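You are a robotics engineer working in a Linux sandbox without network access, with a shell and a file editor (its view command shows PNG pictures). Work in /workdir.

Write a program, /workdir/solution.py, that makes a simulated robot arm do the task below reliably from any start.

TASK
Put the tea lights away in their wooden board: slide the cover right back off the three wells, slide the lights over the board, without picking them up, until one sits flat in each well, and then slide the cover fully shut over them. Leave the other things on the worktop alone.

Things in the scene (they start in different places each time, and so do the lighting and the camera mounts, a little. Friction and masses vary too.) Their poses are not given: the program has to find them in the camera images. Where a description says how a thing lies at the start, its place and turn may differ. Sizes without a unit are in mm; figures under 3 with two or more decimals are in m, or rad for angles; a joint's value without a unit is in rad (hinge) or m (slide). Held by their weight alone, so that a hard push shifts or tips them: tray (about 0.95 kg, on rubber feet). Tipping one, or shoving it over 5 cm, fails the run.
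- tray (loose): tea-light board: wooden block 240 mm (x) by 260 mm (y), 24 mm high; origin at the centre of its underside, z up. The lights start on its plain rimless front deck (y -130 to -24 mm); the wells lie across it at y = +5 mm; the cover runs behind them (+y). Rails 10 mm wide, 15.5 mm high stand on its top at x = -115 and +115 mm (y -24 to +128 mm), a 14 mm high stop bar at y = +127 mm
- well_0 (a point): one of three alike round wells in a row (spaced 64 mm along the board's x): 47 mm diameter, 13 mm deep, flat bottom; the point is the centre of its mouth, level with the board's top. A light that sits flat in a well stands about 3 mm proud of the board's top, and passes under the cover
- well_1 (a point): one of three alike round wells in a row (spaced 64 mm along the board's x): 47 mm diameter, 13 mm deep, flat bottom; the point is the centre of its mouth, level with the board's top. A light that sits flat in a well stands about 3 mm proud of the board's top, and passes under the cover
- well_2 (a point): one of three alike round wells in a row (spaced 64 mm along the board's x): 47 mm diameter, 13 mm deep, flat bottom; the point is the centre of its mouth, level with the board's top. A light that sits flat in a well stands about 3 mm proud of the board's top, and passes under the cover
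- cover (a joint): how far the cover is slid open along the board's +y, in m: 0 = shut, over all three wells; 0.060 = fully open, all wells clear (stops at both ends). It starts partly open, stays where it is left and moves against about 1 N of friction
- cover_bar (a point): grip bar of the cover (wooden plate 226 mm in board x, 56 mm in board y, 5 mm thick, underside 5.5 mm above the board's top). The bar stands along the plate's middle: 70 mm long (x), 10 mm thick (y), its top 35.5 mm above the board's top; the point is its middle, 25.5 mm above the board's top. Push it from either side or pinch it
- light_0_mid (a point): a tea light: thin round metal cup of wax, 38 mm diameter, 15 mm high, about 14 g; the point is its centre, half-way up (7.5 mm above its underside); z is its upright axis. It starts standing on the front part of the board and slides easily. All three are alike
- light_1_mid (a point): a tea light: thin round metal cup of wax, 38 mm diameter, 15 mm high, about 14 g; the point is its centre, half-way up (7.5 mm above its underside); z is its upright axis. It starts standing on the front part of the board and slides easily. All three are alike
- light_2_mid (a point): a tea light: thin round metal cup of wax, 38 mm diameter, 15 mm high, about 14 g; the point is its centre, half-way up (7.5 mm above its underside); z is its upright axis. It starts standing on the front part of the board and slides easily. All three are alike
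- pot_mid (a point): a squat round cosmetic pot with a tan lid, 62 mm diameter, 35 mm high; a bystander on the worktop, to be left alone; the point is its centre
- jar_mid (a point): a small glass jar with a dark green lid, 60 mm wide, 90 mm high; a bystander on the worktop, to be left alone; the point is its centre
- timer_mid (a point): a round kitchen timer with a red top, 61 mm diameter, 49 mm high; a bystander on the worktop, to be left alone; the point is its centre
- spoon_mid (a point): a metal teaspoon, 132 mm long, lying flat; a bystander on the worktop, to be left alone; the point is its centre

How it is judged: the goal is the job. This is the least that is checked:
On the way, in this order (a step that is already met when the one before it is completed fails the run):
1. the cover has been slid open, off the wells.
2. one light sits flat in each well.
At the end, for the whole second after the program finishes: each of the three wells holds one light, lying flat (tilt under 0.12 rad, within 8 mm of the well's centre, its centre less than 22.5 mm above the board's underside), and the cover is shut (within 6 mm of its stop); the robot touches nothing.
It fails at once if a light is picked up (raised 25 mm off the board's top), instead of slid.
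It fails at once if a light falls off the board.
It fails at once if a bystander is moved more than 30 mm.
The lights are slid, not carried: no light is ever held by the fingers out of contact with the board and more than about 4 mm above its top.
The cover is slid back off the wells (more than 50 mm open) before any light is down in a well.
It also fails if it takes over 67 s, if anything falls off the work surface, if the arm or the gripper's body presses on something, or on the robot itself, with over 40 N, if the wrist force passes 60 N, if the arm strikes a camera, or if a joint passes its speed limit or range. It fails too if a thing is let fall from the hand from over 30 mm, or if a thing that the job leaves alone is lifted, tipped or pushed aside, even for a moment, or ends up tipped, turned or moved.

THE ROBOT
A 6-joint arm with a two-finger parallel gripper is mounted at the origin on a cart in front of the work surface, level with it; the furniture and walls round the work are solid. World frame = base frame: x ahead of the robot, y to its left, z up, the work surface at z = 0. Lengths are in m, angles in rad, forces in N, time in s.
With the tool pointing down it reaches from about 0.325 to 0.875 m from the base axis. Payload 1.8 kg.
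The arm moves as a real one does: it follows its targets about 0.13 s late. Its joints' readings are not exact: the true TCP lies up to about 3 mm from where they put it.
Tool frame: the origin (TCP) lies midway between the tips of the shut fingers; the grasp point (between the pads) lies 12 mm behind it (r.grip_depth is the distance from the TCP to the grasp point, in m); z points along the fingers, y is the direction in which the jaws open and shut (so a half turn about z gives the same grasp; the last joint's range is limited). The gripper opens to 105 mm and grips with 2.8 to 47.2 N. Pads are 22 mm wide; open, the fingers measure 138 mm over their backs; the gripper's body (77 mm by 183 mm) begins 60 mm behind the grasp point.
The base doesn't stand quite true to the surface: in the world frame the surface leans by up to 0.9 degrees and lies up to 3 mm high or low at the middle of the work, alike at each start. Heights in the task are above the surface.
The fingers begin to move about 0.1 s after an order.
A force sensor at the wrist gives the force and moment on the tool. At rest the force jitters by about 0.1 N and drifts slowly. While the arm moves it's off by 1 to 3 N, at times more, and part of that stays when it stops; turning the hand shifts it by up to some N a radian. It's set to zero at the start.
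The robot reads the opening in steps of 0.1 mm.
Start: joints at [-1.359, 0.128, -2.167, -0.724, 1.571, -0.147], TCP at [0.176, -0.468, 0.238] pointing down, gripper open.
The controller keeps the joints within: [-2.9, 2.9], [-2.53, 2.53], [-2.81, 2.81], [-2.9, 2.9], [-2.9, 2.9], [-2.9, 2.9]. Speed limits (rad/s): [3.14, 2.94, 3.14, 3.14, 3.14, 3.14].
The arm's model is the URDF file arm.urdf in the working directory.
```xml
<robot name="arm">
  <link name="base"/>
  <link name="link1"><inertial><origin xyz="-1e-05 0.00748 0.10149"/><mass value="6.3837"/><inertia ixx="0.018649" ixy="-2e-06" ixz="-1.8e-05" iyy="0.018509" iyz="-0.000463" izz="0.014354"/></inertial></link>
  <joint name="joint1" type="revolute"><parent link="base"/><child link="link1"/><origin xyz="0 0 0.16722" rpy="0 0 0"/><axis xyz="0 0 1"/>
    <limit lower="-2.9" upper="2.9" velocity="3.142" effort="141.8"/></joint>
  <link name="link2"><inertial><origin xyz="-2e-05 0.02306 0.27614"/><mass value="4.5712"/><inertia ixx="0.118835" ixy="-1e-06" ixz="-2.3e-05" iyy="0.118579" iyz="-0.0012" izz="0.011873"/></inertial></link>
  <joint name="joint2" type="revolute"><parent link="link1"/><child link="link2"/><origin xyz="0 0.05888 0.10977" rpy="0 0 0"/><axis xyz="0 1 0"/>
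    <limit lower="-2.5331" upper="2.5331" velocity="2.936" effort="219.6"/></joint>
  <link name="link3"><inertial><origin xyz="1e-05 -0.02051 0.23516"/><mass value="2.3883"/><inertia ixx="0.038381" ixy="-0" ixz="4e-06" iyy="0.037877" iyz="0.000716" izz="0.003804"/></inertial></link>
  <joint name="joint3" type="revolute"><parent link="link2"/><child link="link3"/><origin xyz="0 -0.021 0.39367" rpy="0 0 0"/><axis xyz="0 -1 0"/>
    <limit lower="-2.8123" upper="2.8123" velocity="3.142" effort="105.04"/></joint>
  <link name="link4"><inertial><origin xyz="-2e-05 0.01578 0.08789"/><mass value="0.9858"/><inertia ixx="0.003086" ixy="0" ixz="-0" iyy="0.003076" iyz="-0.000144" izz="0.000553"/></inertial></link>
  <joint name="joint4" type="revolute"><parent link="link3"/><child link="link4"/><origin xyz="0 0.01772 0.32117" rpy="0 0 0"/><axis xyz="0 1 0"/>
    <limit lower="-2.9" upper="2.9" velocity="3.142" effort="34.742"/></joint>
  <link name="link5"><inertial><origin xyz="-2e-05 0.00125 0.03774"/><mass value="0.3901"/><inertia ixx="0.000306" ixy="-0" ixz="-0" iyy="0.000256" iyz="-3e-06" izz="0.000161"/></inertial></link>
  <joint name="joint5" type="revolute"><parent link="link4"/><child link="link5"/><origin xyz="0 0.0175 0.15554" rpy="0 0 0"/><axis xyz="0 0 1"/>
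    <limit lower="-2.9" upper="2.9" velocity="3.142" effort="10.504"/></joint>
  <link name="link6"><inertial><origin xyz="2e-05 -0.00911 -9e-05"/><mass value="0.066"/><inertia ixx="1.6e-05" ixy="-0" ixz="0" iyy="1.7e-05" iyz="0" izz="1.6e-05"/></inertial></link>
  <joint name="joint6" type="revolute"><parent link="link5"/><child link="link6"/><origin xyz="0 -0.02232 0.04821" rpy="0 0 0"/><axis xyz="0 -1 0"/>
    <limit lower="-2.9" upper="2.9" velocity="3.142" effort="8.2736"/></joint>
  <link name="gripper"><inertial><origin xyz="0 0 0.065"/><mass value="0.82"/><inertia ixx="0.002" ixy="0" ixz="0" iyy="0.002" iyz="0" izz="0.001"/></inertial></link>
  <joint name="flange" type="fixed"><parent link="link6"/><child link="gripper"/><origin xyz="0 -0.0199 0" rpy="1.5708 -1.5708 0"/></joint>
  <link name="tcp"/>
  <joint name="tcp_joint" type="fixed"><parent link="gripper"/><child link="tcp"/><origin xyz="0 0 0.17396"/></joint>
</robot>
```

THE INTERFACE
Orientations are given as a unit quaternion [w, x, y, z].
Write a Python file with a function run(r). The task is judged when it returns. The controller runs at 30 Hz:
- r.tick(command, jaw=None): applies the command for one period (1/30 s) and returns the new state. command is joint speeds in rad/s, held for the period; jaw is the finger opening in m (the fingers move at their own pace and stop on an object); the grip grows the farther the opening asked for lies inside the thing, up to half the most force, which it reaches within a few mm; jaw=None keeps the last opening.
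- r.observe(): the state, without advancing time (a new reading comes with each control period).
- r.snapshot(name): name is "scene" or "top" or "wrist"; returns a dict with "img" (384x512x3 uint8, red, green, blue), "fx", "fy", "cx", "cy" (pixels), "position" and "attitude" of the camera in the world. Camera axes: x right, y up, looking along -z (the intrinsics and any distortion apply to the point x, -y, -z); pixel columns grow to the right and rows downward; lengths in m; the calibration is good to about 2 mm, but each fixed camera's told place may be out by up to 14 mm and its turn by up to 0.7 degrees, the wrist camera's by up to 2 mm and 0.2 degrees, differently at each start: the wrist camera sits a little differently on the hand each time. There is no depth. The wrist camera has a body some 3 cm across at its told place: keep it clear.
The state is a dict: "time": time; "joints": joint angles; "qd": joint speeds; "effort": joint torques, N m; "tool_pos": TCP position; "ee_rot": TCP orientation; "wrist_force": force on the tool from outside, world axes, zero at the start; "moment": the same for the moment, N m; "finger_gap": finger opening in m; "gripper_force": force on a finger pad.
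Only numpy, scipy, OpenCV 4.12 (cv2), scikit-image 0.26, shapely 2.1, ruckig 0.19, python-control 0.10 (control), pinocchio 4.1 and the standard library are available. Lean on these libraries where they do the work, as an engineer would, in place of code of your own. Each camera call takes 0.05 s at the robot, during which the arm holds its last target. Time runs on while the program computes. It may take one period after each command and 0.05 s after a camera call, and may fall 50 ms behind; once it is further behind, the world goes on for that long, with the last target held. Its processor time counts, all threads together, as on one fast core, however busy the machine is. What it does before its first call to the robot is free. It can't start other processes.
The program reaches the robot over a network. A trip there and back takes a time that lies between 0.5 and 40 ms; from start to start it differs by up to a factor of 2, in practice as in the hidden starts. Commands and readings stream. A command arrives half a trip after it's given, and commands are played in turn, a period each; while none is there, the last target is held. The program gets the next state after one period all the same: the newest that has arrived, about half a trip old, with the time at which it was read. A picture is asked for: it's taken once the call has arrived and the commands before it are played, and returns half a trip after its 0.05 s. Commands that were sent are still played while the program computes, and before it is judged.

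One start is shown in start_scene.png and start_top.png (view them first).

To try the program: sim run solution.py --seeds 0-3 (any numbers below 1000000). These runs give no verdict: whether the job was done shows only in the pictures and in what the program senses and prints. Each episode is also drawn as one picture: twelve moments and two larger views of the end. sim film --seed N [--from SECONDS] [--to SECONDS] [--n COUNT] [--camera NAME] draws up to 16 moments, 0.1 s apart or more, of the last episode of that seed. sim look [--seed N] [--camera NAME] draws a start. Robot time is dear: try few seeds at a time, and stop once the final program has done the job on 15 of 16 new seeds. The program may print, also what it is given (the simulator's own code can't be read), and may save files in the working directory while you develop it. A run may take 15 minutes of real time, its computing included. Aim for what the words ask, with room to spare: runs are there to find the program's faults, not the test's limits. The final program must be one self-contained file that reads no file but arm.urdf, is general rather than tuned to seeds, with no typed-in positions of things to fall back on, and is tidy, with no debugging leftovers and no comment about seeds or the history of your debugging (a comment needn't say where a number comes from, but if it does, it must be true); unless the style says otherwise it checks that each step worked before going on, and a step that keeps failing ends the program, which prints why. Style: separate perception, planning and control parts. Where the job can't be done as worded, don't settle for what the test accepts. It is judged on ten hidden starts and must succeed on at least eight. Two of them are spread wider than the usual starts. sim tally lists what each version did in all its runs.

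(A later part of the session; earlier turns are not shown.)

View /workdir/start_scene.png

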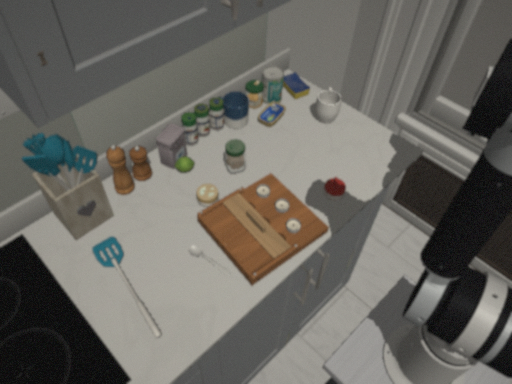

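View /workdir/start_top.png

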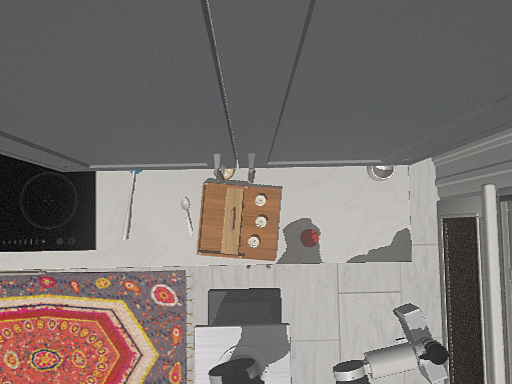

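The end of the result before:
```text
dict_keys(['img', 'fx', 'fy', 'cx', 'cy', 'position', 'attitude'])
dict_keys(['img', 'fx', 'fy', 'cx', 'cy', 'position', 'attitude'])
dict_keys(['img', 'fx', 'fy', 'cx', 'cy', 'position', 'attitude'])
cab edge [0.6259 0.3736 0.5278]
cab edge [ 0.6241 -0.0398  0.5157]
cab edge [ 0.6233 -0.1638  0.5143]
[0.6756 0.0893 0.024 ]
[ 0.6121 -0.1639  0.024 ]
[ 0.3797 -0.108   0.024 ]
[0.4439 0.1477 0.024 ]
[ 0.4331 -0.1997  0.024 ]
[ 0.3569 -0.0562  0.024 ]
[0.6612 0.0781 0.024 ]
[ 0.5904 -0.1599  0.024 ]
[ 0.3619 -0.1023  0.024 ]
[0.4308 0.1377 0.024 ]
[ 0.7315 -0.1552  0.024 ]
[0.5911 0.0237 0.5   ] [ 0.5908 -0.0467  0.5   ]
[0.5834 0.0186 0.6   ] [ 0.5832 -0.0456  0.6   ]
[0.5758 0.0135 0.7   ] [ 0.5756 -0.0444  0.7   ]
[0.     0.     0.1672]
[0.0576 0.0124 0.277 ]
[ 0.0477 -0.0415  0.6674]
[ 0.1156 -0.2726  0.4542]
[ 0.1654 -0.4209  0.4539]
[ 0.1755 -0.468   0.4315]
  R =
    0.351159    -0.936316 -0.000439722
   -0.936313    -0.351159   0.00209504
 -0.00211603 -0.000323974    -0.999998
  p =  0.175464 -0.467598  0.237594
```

```bash
cd /workdir; cat > c.py <<'E'
import cv2,numpy as np
rows=[]
for i in list(range(1,9))+[11,13,17,20]:
    im=cv2.imread(f'pics/look_{i}.png')[120:290,170:350].astype(np.float32)
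    b=cv2.GaussianBlur(im,(0,0),1)
    w=(b[...,2]-b[...,0])/(b[...,2]+b[...,0]+10)
    hsv=cv2.cvtColor(b/255,cv2.COLOR_BGR2HSV)
    m=((hsv[...,0]>12)&(hsv[...,0]<55)&(hsv[...,1]>.33))*255
    rows.append(np.hstack([im,np.dstack([np.clip(w*400,0,255)]*3),np.dstack([m]*3)]))
cv2.imwrite('m.png',np.vstack([np.hstack(rows[i:i+3]) for i in (0,3,6,9)]))
E
python c.py
```

View /workdir/m.png

```text
[ WARN:0@0.177] global loadsave.cpp:1063 imwrite_ Unsupported depth image for selected encoder is fallbacked to CV_8U.
```

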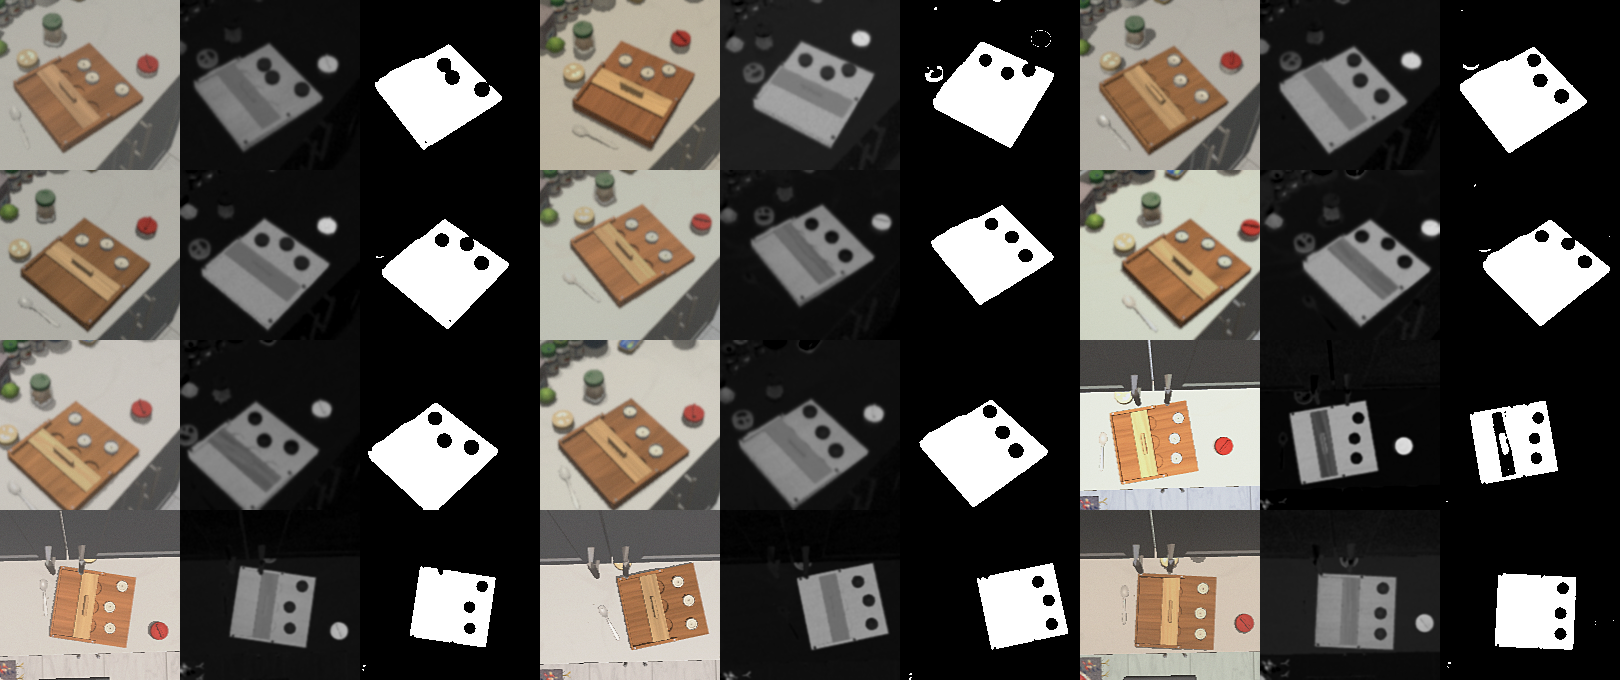

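```bash
cd /workdir; cat > base.py <<'E'
import cv2, numpy as np, pinocchio as pin, pickle
from scipy.spatial.transform import Rotation
DT=1/30
def quat(q): return Rotation.from_quat(q,scalar_first=True).as_matrix()
class View:
    def __init__(s,p):
        s.img=p['img'];s.pos=np.array(p['position']);s.R=quat(p['attitude'])@np.diag([1,-1,-1]);s.f=np.array([p['fx'],p['fy']]);s.c=np.array([p['cx'],p['cy']])
    def project(s,P):
        c=(P-s.pos)@s.R;return c[...,:2]/c[...,2:]*s.f+s.c
    def back(s,uv,z):
        d=np.c_[(uv-s.c)/s.f,np.ones(len(uv))]@s.R.T;return s.pos+d*((z-s.pos[2])/d[:,2:])
def coarse(v):
    hsv=cv2.cvtColor(cv2.GaussianBlur(v.img.astype(np.float32)/255,(0,0),1),cv2.COLOR_RGB2HSV)
    m=((hsv[...,0]>12)&(hsv[...,0]<55)&(hsv[...,1]>.33)).astype(np.uint8)
    m=cv2.morphologyEx(m,cv2.MORPH_OPEN,np.ones((3,3)))
    c=max(cv2.findContours(m,cv2.RETR_EXTERNAL,cv2.CHAIN_APPROX_NONE)[0],key=cv2.contourArea)
    P=v.back(c[:,0].astype(float),.02)[:,:2]
    (x,y),wh,a=cv2.minAreaRect(P.astype(np.float32)*1000)
    print(x,y,wh,a)
    return np.array([x/1e3,y/1e3,.024]),np.radians((a+45)%90-45)
class Arm:
    def __init__(s,r):
        s.r=r;s.m=pin.buildModelFromUrdf('arm.urdf');s.d=s.m.createData();s.f=s.m.getFrameId('tcp');s.s=r.observe();s.q=np.array(s.s['joints']);s.jaw=None;s.log=[]
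    def fk(s,q):
        pin.framesForwardKinematics(s.m,s.d,q);return s.d.oMf[s.f].copy()
    def ik(s,p,R,q):
        q=q.copy()
        for _ in range(50):
            T=s.fk(q);e=np.r_[p-T.translation,pin.log3(R@T.rotation.T)]
            if np.linalg.norm(e)<1e-6:break
            J=pin.computeFrameJacobian(s.m,s.d,q,s.f,pin.LOCAL_WORLD_ALIGNED);dq=np.linalg.solve(J,e);q+=dq/max(1,np.abs(dq).max()/.3)
        return q
    def step(s,q):
        s.s=s.r.tick((q-s.q)/DT,s.jaw);s.q=q;s.log.append((s.s,s.fk(q).translation.copy(),q))
    def wait(s,t):
        for _ in range(round(t/DT)):s.step(s.q)
    def jmove(s,p,R,T):
        q0=s.q;q1=s.ik(p,R,q0);print(q1);n=round(T/DT)
        for i in range(1,n+1):
            u=i/n;s.step(q0+(q1-q0)*u**3*(10-15*u+6*u*u))
    def line(s,p,T):
        A=s.fk(s.q);n=round(T/DT)
        for i in range(1,n+1):
            u=i/n;s.step(s.ik(A.translation+(p-A.translation)*u**3*(10-15*u+6*u*u),A.rotation,s.q))
def run(r):
    a=Arm(r);S=[]
    def snap(n='wrist'):
        p=r.snapshot(n);S.append((n,p,r.observe()));return p
    c,yaw=coarse(View(snap('scene')));snap('top')
    B=Rotation.from_euler('z',yaw).as_matrix();R=B@np.array([[0,1,0],[1,0,0],[0,0,-1.]])
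    W=lambda *p:c+B@np.array(p)
    a.jaw=.022
    a.jmove(W(0,-.045,.195),R,2.5);a.wait(.5);snap()
    a.line(W(0,-.08,.12),1);a.wait(.5);snap()
    a.line(W(0.06,-.06,.08),1);a.wait(.5);snap()
    a.line(W(0,.10,.08),1);a.wait(.5);snap()
    a.line(W(0,.10,.02),1);a.wait(.5);snap()
    f0=a.s['wrist_force'];p=a.fk(a.q).translation.copy();i0=len(a.log)
    for i in range(100):
        p[2]-=.01*DT;a.step(a.ik(p,R,a.q))
        if a.s['wrist_force'][2]-f0[2]>3:break
    a.wait(.5);snap()
    for s,t,q in a.log[i0::1][-30:]:print(round(s['time'],2),np.round(s['tool_pos']*1e3,2),np.round(t*1e3,2),np.round(s['wrist_force'],2))
    a.line(W(0,.10,.08),1);a.jaw=0;a.wait(1);snap()
    pickle.dump((S,a.log),open(f'd/r_{c[0]:.3f}.pkl','wb'))
E
sim run base.py --seeds 0; ls d
```

```text
seed 0: ran (15.91 s)
  peaks (forces smoothed over 0.04 s; joint_speed as a share of its limit): {'wrist_N': 24.07, 'joint_speed': 0.34}
  printed:
    515.2991943359375 -11.461395263671875 (258.72491455078125, 254.88497924804688) 75.61846160888672
    [-0.25342259  0.18550183 -2.17787593 -0.7925851   1.57079634 -1.57321739]
    11.44 [540.95  85.59  28.38] [540.14  85.4   26.  ] [-4.37 -7.69 -0.52]
    11.47 [540.94  85.59  28.04] [540.14  85.4   25.67] [-4.24 -7.49 -0.73]
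    11.51 [540.95  85.58  27.71] [540.14  85.4   25.33] [-4.26 -7.43 -0.52]
    11.54 [540.94  85.58  27.36] [540.14  85.4   25.  ] [-4.21 -7.52 -0.35]
    11.57 [540.95  85.59  27.05] [540.14  85.4   24.67] [-4.21 -7.4  -0.06]
    11.61 [540.95  85.59  26.71] [540.14  85.4   24.33] [-4.47 -7.46 -0.02]
    11.64 [540.94  85.58  26.36] [540.14  85.4   24.  ] [-4.49 -7.58  0.45]
    11.68 [540.95  85.59  26.04] [540.14  85.4   23.67] [-4.33 -7.85  0.08]
    11.71 [540.95  85.59  25.7 ] [540.14  85.4   23.33] [-4.14 -7.46  0.2 ]
    11.74 [540.95  85.58  25.36] [540.14  85.4   23.  ] [-3.95 -7.8  -0.03]
    11.78 [540.95  85.59  25.03] [540.14  85.4   22.67] [-3.94 -7.53  0.16]
    11.81 [540.95  85.59  24.71] [540.14  85.4   22.33] [-4.07 -7.49 -0.04]
    11.84 [540.96  85.59  24.38] [540.14  85.4   22.  ] [-4.16 -7.75 -0.08]
    11.88 [540.95  85.59  24.03] [540.14  85.4   21.67] [-4.13 -7.7  -0.25]
    11.91 [541.01  85.58  23.79] [540.14  85.4   21.33] [-6.52 -7.82  5.37]
    11.94 [541.11  85.59  23.68] [540.14  85.4   21.33] [-12.17  -8.    12.98]
    11.97 [541.22  85.59  23.62] [540.14  85.4   21.33] [-15.52  -8.93  17.66]
    12.01 [541.42  85.62  23.64] [540.14  85.4   21.33] [-14.86  -8.78  17.74]
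    12.04 [541.55  85.61  23.62] [540.14  85.4   21.33] [-15.55  -8.56  19.49]
    12.07 [541.62  85.62  23.62] [540.14  85.4   21.33] [-16.49  -8.38  20.87]
    12.11 [541.69  85.62  23.63] [540.14  85.4   21.33] [-16.17  -8.61  20.89]
    12.14 [541.71  85.61  23.63] [540.14  85.4   21.33] [-16.11  -8.49  20.43]
    12.18 [541.73  85.61  23.64] [540.14  85.4   21.33] [-16.1   -8.68  20.34]
    12.21 [541.72  85.62  23.64] [540.14  85.4   21.33] [-16.38  -8.51  20.49]
    12.24 [541.72  85.62  23.64] [540.14  85.4   21.33] [-16.11  -8.48  20.12]
    12.28 [541.73  85.62  23.64] [540.14  85.4   21.33] [-16.06  -8.73  20.16]
    12.31 [541.71  85.62  23.62] [540.14  85.4   21.33] [-16.29  -8.5   20.34]
    12.34 [541.72  85.61  23.63] [540.14  85.4   21.33] [-16.04  -8.61  20.13]
    12.38 [541.72  85.61  23.63] [540.14  85.4   21.33] [-16.19  -8.35  19.97]
    12.41 [541.73  85.61  23.64] [540.14  85.4   21.33] [-16.33  -8.44  20.14]
seed 0 drawn, picture: /workdir/pics/film_2_0.png
1 run
p0.pkl
r_0.515.pkl
scene.png
top.png
wrist.png
```

```bash
cd /workdir; cat > v.py <<'E'
from base import *
np.set_printoptions(precision=4,suppress=True,linewidth=150)
S,L=pickle.load(open('d/r_0.515.pkl','rb'))
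I=[]
for n,p,s in S[2:]:
    Rt=quat(s['ee_rot']);print(s['time'],s['tool_pos'],Rt.T@(p['position']-s['tool_pos']),Rotation.from_matrix(Rt.T@View(p).R).as_rotvec(),s['wrist_force'],s['finger_gap'])
    I.append(cv2.resize(p['img'][...,::-1],None,fx=2,fy=2,interpolation=cv2.INTER_CUBIC))
cv2.imwrite('m.png',np.vstack([np.hstack(I[0:2]),np.hstack([I[2],I[6]])]))
import matplotlib
E
python v.py; python - <<'E'
import pickle,numpy as np
np.set_printoptions(precision=2,suppress=True,linewidth=150)
S,L=pickle.load(open('/workdir/d/r_0.515.pkl','rb'))
for s,t,q in L[::6]:print(round(s['time'],2),(s['tool_pos']-t)*1e3,(s['joints']-q)*1e3,s['wrist_force'])
E
```

View /workdir/m.png

View /workdir/pics/film_2_0.png

```text
3.2583 [ 0.5047 -0.0555  0.22  ] [ 0.0783  0.0218 -0.1537] [-0.2279 -0.2272  1.5584] [-3.9061 -7.4336 -0.1182] 0.02205
4.85 [ 0.4961 -0.0891  0.1445] [ 0.0784  0.0218 -0.1537] [-0.2279 -0.2272  1.5583] [-4.2411 -7.6721 -0.1848] 0.02205
6.4417 [ 0.5592 -0.0847  0.1048] [ 0.0783  0.0218 -0.1537] [-0.2279 -0.2272  1.5584] [-4.2029 -7.1816 -0.3677] 0.02205
8.0417 [0.5411 0.0856 0.105 ] [ 0.0783  0.0218 -0.1537] [-0.2279 -0.2272  1.5584] [-3.9231 -7.0614 -0.2374] 0.02205
9.6417 [0.5402 0.0856 0.0444] [ 0.0783  0.0218 -0.1537] [-0.2279 -0.2272  1.5584] [-4.0764 -7.6788  0.126 ] 0.02205
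12.5 [0.5417 0.0856 0.0236] [ 0.0783  0.0218 -0.1537] [-0.2279 -0.2272  1.5584] [-15.9932  -8.5452  20.3928] 0.022176
14.5917 [0.5408 0.0856 0.1048] [ 0.0783  0.0218 -0.1537] [-0.2279 -0.2272  1.5584] [-4.1626 -7.2447 -0.3027] 0.000504
0.2 [-0.01 -0.   -0.01] [-0.02  0.   -0.01 -0.01 -0.01  0.07] [-0.24 -0.07 -0.26]
0.4 [-3.64 -1.32  0.13] [-7.77 -0.4   0.06  0.46  0.01 10.05] [0.07 0.11 0.07]
0.6 [-16.56  -6.35   0.71] [-35.57  -2.21   0.38   2.71  -0.02  39.66] [-1.03 -0.31 -0.24]
0.8 [-29.82 -13.22   1.97] [-65.49  -6.06   1.06   7.37  -0.01  80.18] [-1.58  0.2  -0.47]
1.0 [-42.31 -24.57   4.78] [-97.94 -11.89   2.08   9.95  -0.02 121.53] [-1.84  0.01 -0.95]
1.2 [-48.81 -38.46   6.89] [-123.96  -15.56    3.43   11.52   -0.    154.43] [-1.85  0.48 -0.69]
1.4 [-47.03 -51.38   7.54] [-138.43  -15.93    4.9    12.46    0.    173.1 ] [-3.98  0.4  -0.72]
1.6 [-37.83 -59.18   8.21] [-139.    -15.97    6.37   12.51    0.03  174.44] [-4.68 -1.31  0.13]
1.8 [-24.89 -58.76   8.62] [-125.64  -15.27    7.73   11.75    0.02  158.4 ] [-5.96 -3.46 -0.54]
2.0 [-12.61 -49.77   8.74] [-100.45  -13.98    8.8    10.28    0.02  127.47] [-5.07 -5.4   0.05]
2.2 [ -4.55 -34.52   7.85] [-67.78 -12.32   7.8    8.41   0.02  86.95] [-6.08 -6.3  -0.1 ]
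2.4 [  0.03 -17.9    7.26] [-34.18 -10.6    7.43   6.28   0.04  45.03] [-4.37 -6.67 -0.77]
2.6 [ 1.39 -4.86  5.06] [-8.66 -6.99  4.86  2.71  0.05 12.32] [-4.32 -7.44 -0.23]
2.8 [ 0.91 -0.56  1.85] [-0.64 -2.01  2.29  0.73  0.02  0.84] [-3.94 -7.5  -0.41]
3.0 [ 0.69 -0.46  1.21] [-0.55 -1.11  1.53 -0.    0.02 -0.01] [-4.07 -7.91 -0.11]
3.29 [ 0.59 -0.41  0.98] [-0.5  -0.83  1.24 -0.17  0.02  0.01] [-4.1  -7.51 -0.2 ]
3.49 [1.4  2.5  7.16] [  5.52 -13.63  11.25  21.93   0.02   5.57] [-4.17 -7.28  0.12]
3.69 [ 3.66 12.02 20.4 ] [ 25.04 -44.26  29.39  68.14   0.03  16.59] [-4.18 -7.38  0.34]
3.89 [ 4.23 14.92 23.76] [ 31.02 -58.88  30.14  85.07   0.01  20.48] [-3.76 -7.31 -0.49]
4.09 [ 2.69 10.91 13.45] [ 22.49 -37.14  15.58  52.78  -0.01  12.74] [-4.02 -7.7  -0.19]
4.29 [0.76 4.83 0.85] [ 9.69 -3.34  2.77  8.83  0.01  2.26] [-4.32 -7.46 -0.64]
4.49 [0.9  1.18 0.48] [ 2.82  0.06  1.28 -0.26  0.01  0.08] [-4.2  -7.27 -0.33]
4.69 [0.77 0.12 0.53] [ 0.71  0.04  1.3  -0.47  0.03 -0.  ] [-4.42 -7.53 -0.01]
4.98 [-0.51 -0.29  1.3 ] [-0.88 -4.09 -1.69  0.7   0.02 -0.93] [-4.26 -7.29 -0.3 ]
5.18 [-12.31  -1.21   7.69] [ -9.92 -40.59 -32.01   7.4    0.02  -9.96] [-4.88 -7.99  0.19]
5.38 [-20.16  -5.09  12.35] [-20.96 -62.41 -52.92   8.91   0.01 -14.43] [-4.25 -7.13  0.41]
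5.58 [-18.13  -4.58   9.03] [-17.71 -48.94 -48.86   3.24   0.02 -12.23] [-4.61 -7.5   0.29]
5.78 [-7.41 -3.06  1.79] [ -9.02 -14.89 -18.76   0.05   0.02  -4.82] [-3.78 -8.05  0.04]
5.98 [-0.31 -0.93  0.19] [-1.75 -0.65 -0.75 -0.42  0.01 -0.7 ] [-4.12 -7.39  0.19]
6.18 [ 0.49 -0.36  0.7 ] [-0.38 -0.66  0.61 -0.56  0.02 -0.16] [-4.26 -7.29 -0.18]
6.47 [ 0.71 -0.28  0.81] [-0.13 -0.62  1.04 -0.53  0.   -0.12] [-4.21 -6.98 -0.04]
6.67 [  2.45 -14.     0.82] [-23.02   4.13  12.9    6.55  -0.01 -22.13] [-4.26 -7.65  0.05]
6.88 [  8.35 -43.22   0.32] [-73.41  15.53  34.49  14.22  -0.01 -69.95] [-3.65 -8.55  0.77]
7.08 [  8.82 -51.52  -0.34] [-92.29  11.18  21.98   8.21   0.01 -89.63] [-4.05 -7.69  0.79]
7.28 [  6.67 -30.47   0.04] [-55.91   4.72   7.53  -0.31   0.06 -56.83] [-4.24 -7.34 -0.71]
7.47 [ 3.16 -3.4  -0.01] [ -6.4    4.24   6.11  -1.16   0.06 -10.08] [-4.11 -6.45 -0.2 ]
7.67 [1.43 0.19 0.59] [ 0.28  1.05  2.73 -1.16  0.01 -0.33] [-4.04 -7.24 -0.11]
7.88 [1.15 0.18 1.04] [ 0.27 -0.44  1.67 -1.16  0.01  0.09] [-3.73 -6.99 -0.4 ]
8.18 [0.94 0.18 2.12] [ 0.3  -3.83  1.66  2.52  0.01  0.1 ] [-3.64 -7.08 -0.13]
8.38 [ 1.65  0.21 14.25] [  0.3  -35.76   4.47  32.45   0.03   0.09] [-4.13 -7.82 -0.02]
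8.57 [ 2.22  0.22 22.22] [  0.3  -58.45   4.39  53.27   0.03   0.09] [-4.06 -7.84 -0.5 ]
8.78 [ 0.64  0.18 16.12] [  0.29 -46.41   0.73  45.44   0.03   0.1 ] [-2.82 -7.61 -0.22]
8.97 [-0.14  0.14  5.02] [  0.27 -15.56  -0.36  16.25   0.01   0.1 ] [-4.14 -8.39  0.17]
9.18 [-0.18  0.16  0.18] [ 0.29 -0.79 -0.35  0.72  0.03  0.11] [-4.33 -7.59  0.02]
9.38 [0.09 0.16 0.44] [ 0.29 -0.81 -0.33 -0.46  0.01  0.09] [-4.11 -7.5   0.23]
9.68 [0.1  0.16 0.77] [ 0.28 -1.8  -0.37  0.48  0.02  0.1 ] [-4.43 -7.75  0.15]
9.88 [0.49 0.17 3.03] [ 0.29 -7.44 -0.72  3.93  0.01  0.1 ] [-4.27 -7.46  0.4 ]
10.07 [-0.04  0.16  2.25] [ 0.28 -6.31 -1.13  4.2   0.03  0.11] [-4.44 -7.2   0.1 ]
10.28 [-0.41  0.15  1.74] [ 0.29 -5.56 -1.53  4.17  0.02  0.1 ] [-4.14 -7.89  0.09]
10.47 [-0.17  0.16  1.87] [ 0.29 -5.61 -1.09  4.26  0.02  0.11] [-3.92 -7.41  0.16]
10.68 [0.67 0.17 2.32] [ 0.28 -5.6   0.44  4.12  0.01  0.11] [-4.07 -7.52  0.37]
10.88 [0.74 0.18 2.34] [ 0.3  -5.6   0.54  4.12  0.01  0.1 ] [-4.29 -7.42  0.3 ]
11.07 [0.79 0.18 2.36] [ 0.29 -5.58  0.6   4.09  0.02  0.09] [-4.38 -7.35 -0.4 ]
11.28 [0.79 0.18 2.37] [ 0.29 -5.61  0.56  4.04  0.02  0.11] [-4.86 -7.55 -0.22]
11.47 [0.81 0.18 2.38] [ 0.29 -5.62  0.55  4.01  0.02  0.08] [-4.24 -7.49 -0.73]
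11.68 [0.81 0.18 2.37] [ 0.29 -5.61  0.54  4.    0.03  0.1 ] [-4.33 -7.85  0.08]
11.88 [0.81 0.18 2.36] [ 0.3  -5.61  0.5   3.97  0.01  0.1 ] [-4.13 -7.7  -0.25]
12.07 [1.49 0.21 2.28] [ 0.31 -3.12  0.38 -2.39  0.04  0.  ] [-16.49  -8.38  20.87]
12.28 [1.59 0.21 2.31] [ 0.31 -2.9   0.4  -3.09  0.03  0.02] [-16.06  -8.73  20.16]
12.57 [1.58 0.21 2.08] [ 0.31 -2.21  0.48 -3.67  0.03  0.03] [-16.12  -8.41  20.08]
12.77 [ 1.58  0.21 -7.78] [  0.31  27.52   3.71 -30.15   0.04   0.01] [-16.08  -8.63  20.29]
12.97 [  0.76   0.17 -26.43] [  0.28  78.78   7.84 -69.23   0.01   0.09] [-3.94 -7.81 -0.25]
13.17 [  4.03   0.26 -24.22] [  0.3   77.33   4.69 -80.2    0.02   0.1 ] [-4.63 -7.43  0.5 ]
13.37 [  2.99   0.22 -11.87] [  0.28  39.8   -0.48 -48.49   0.02   0.1 ] [-4.05 -7.18 -0.06]
13.57 [ 0.57  0.17 -1.16] [ 0.29  5.01 -1.18 -9.54  0.02  0.1 ] [-4.51 -7.31  0.03]
13.77 [ 0.49  0.17 -0.35] [ 0.29  1.9   0.81 -2.    0.02  0.1 ] [-4.01 -7.61 -0.1 ]
13.97 [ 0.35  0.17 -0.41] [ 0.29  1.67  0.94 -0.87  0.02  0.11] [-4.36 -7.61 -0.03]
14.17 [0.69 0.18 0.76] [ 0.29 -0.58  0.94 -0.61  0.02  0.09] [-4.18 -7.16  0.05]
14.37 [0.68 0.18 0.82] [ 0.3  -0.77  0.94 -0.44  0.02  0.1 ] [-4.34 -7.34 -0.01]
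```

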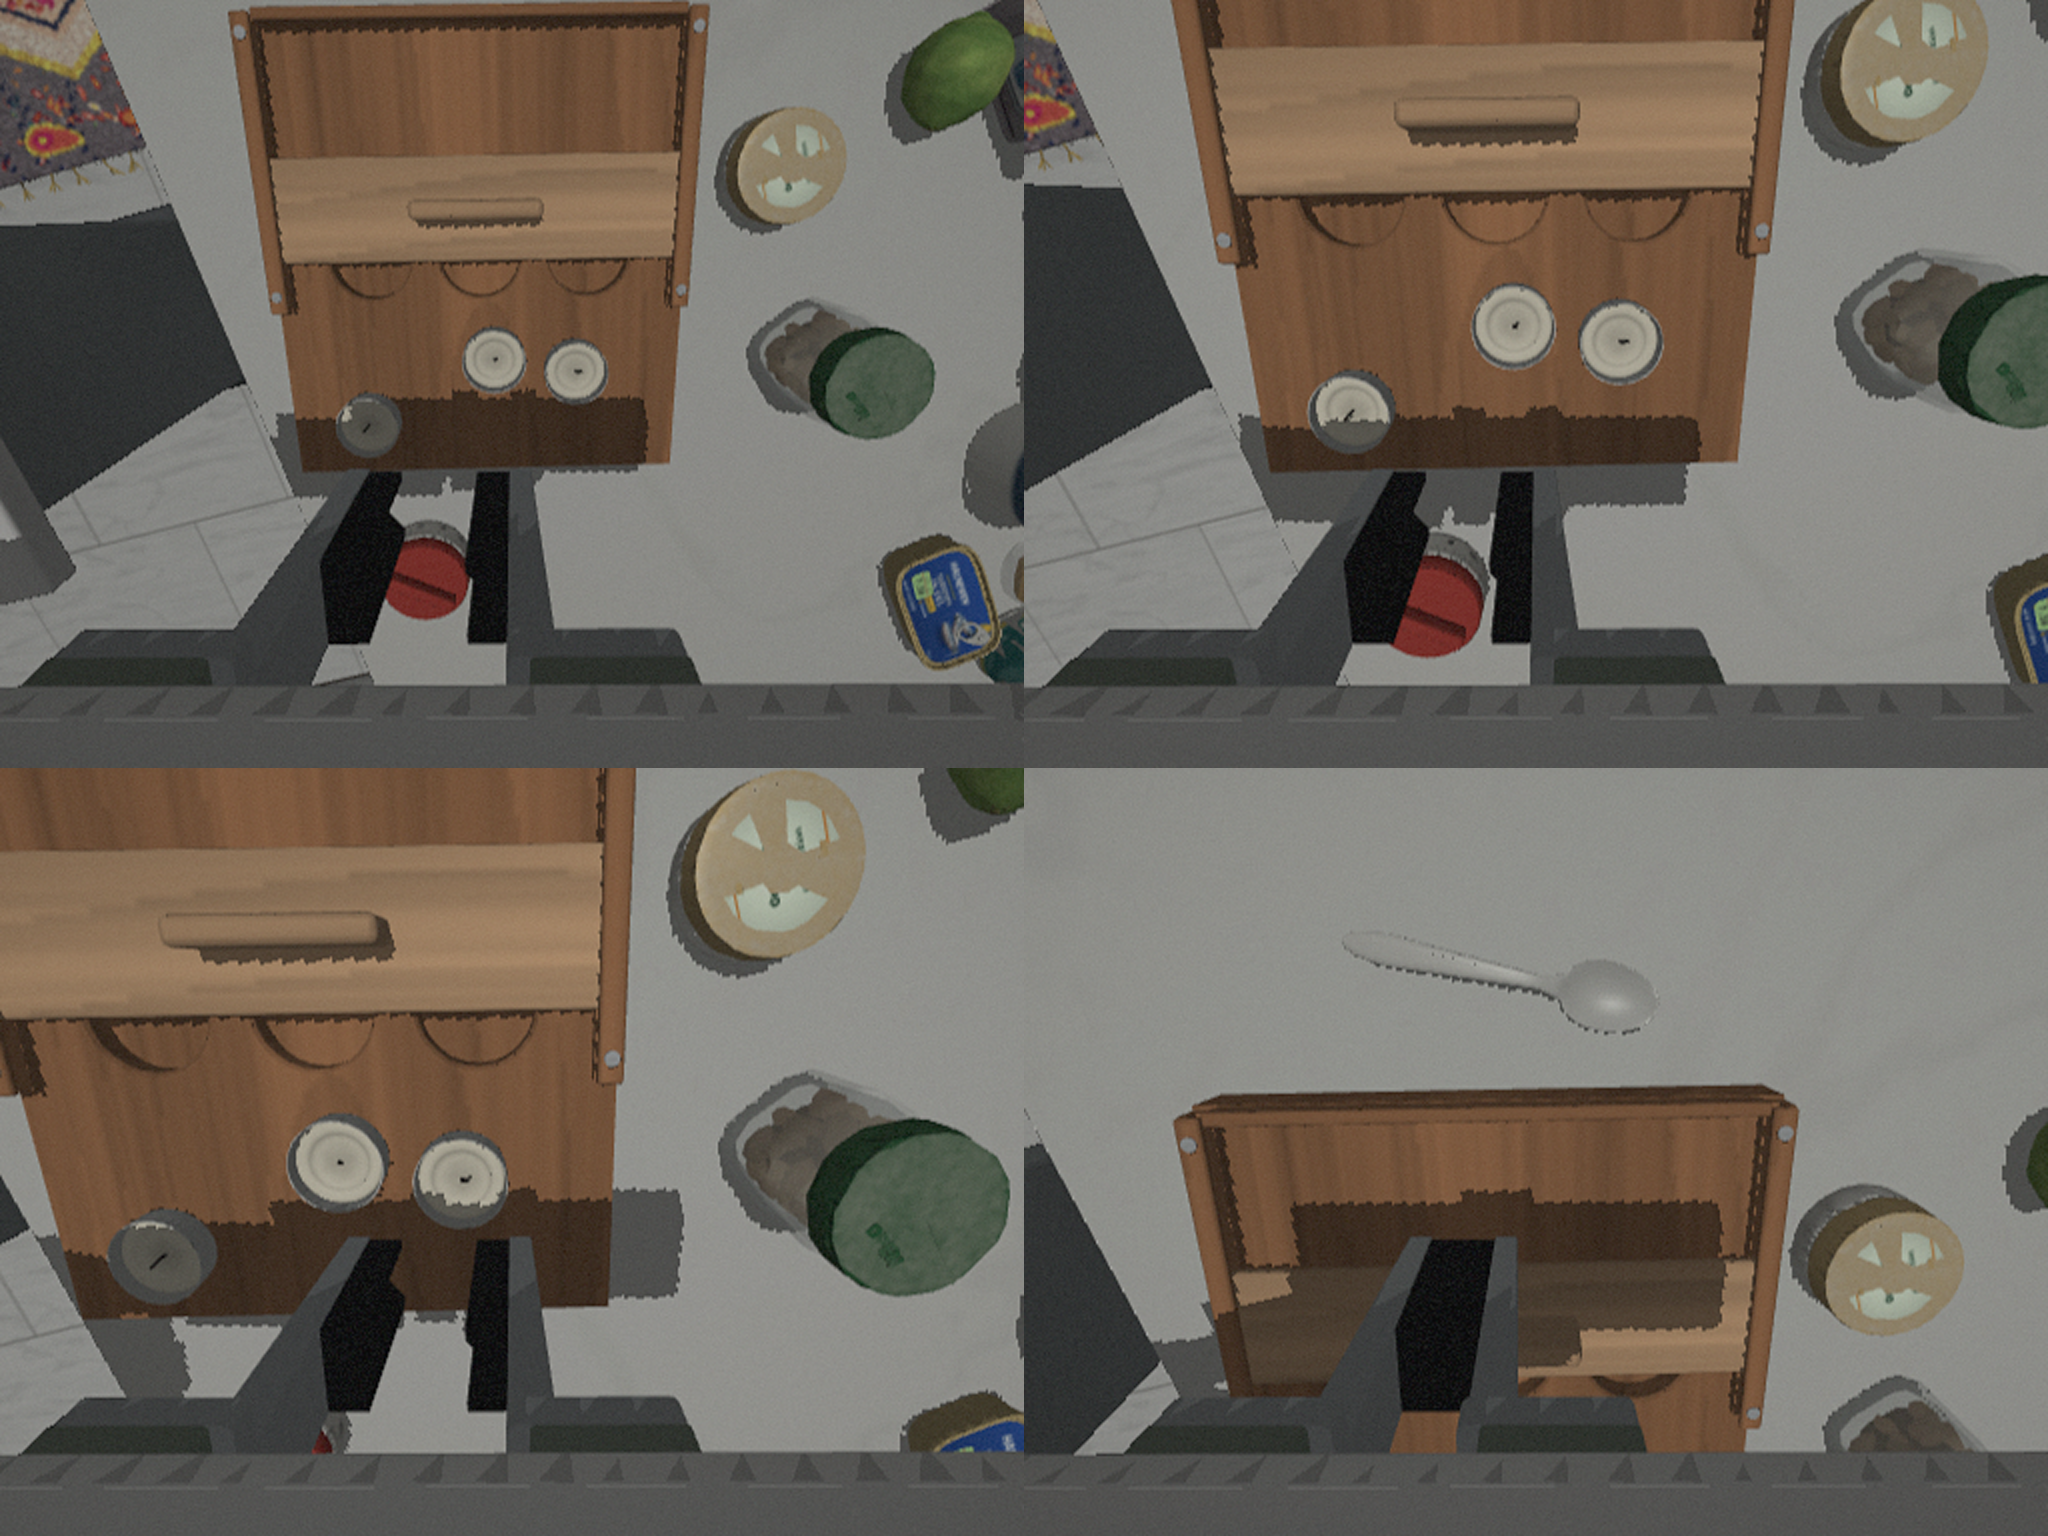

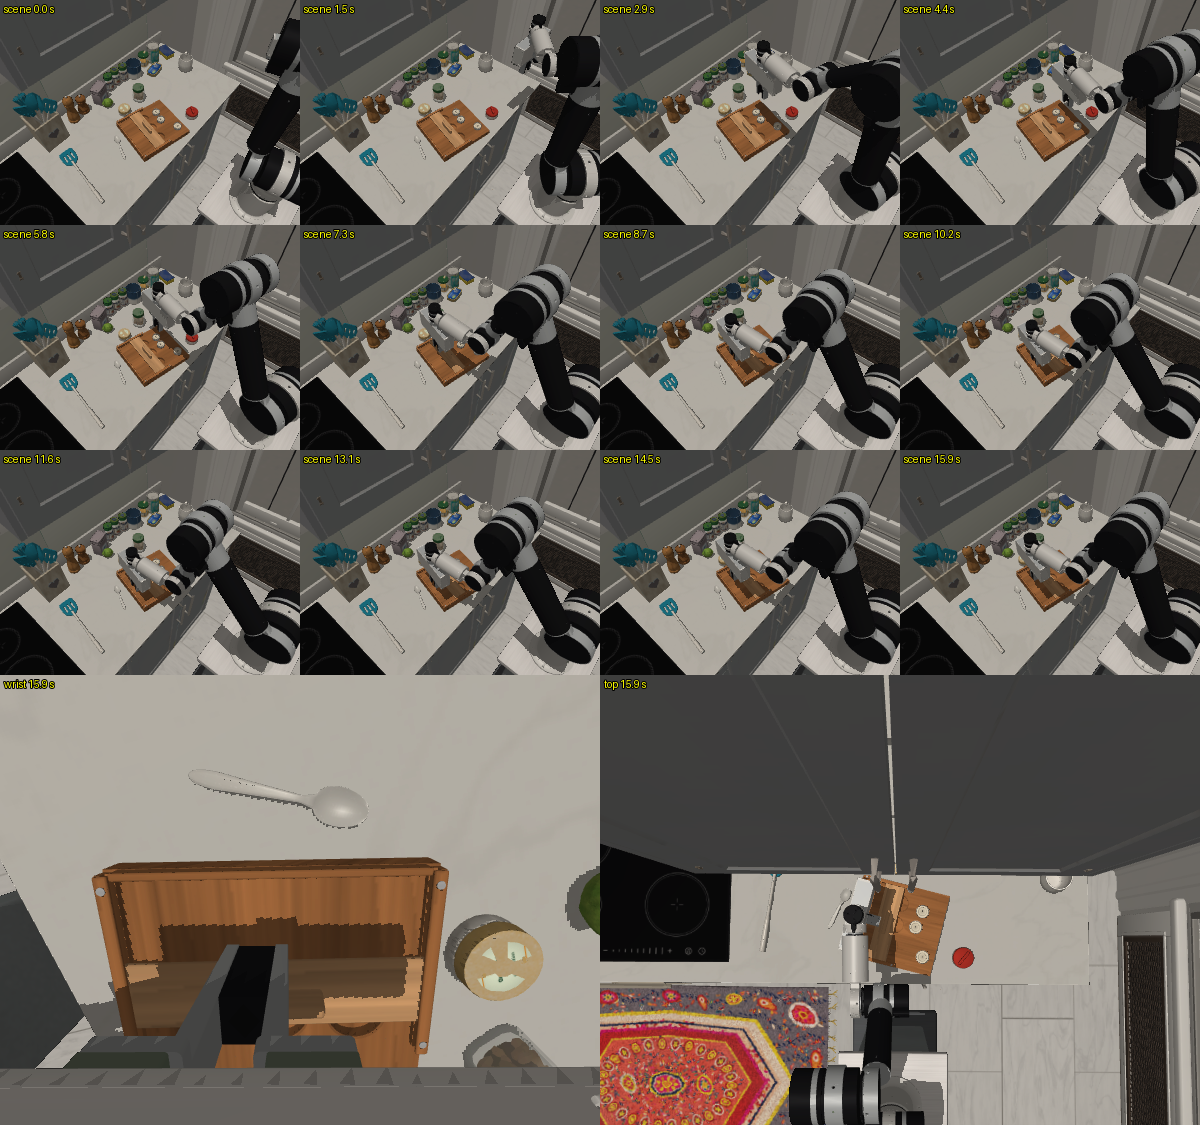

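```bash
cd /workdir; cat > v.py <<'E'
from base import *
np.set_printoptions(precision=1,suppress=True,linewidth=150)
o=pickle.load(open('d/p0.pkl','rb'));v=View(o['wrist']);s=o['s'];Rt=quat(s['ee_rot'])
c=Rt.T@(v.pos-s['tool_pos']);Rc=Rt.T@v.R
def ray(u,w):return Rc@np.r_[((np.array([u,w])+.5)/3-.5-v.c)/v.f,1]
for uv in [(380,708),(380,728),(357,758),(392,795),(390,808),(270,965),(240,965),(222,848)]:
    d=ray(*uv);print(uv,1e3*(c+d*(-.0527-c[1])/d[1]))
for uv in [(937,708),(937,728),(953,758),(932,797),(985,962)]:
    d=ray(*uv);print(uv,1e3*(c+d*(.0527-c[1])/d[1]))
for uv in [(335,708),(985,706),(1017,706)]:
    d=ray(*uv);print(uv,1e3*(c+d*(0-c[2])/d[2]))
im=o['wrist']['img'][220:350,0:400].astype(np.float32)
S,L=pickle.load(open('d/r_0.515.pkl','rb'))
im2=S[6][1]['img'][220:350,0:400].astype(np.float32)
g=(np.vstack([im,im2])/255)**.45*255
cv2.imwrite('m.png',cv2.resize(g[...,::-1].astype(np.uint8),None,fx=4,fy=4,interpolation=cv2.INTER_NEAREST))
E
python v.py
```

View /workdir/m.png

```text
(380, 708) [  8.  -52.7   0.6]
(380, 728) [  4.3 -52.7  -0.5]
(357, 758) [  3.3 -52.7 -10.6]
(392, 795) [-10.7 -52.7   0.6]
(390, 808) [-12.6 -52.7  -0.9]
(270, 965) [-13.2 -52.7 -44.3]
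(240, 965) [ -8.1 -52.7 -50.4]
(222, 848) [ 10.  -52.7 -49.3]
(937, 708) [10.1 52.7 -4.1]
(937, 728) [ 6.6 52.7 -5.1]
(953, 758) [  8.   52.7 -19.6]
(932, 797) [-8.2 52.7 -4.3]
(985, 962) [ -9.6  52.7 -48. ]
(335, 708) [  8.3 -61.    0. ]
(985, 706) [ 8.7 62.6  0. ]
(1017, 706) [ 8.7 68.7  0. ]
```

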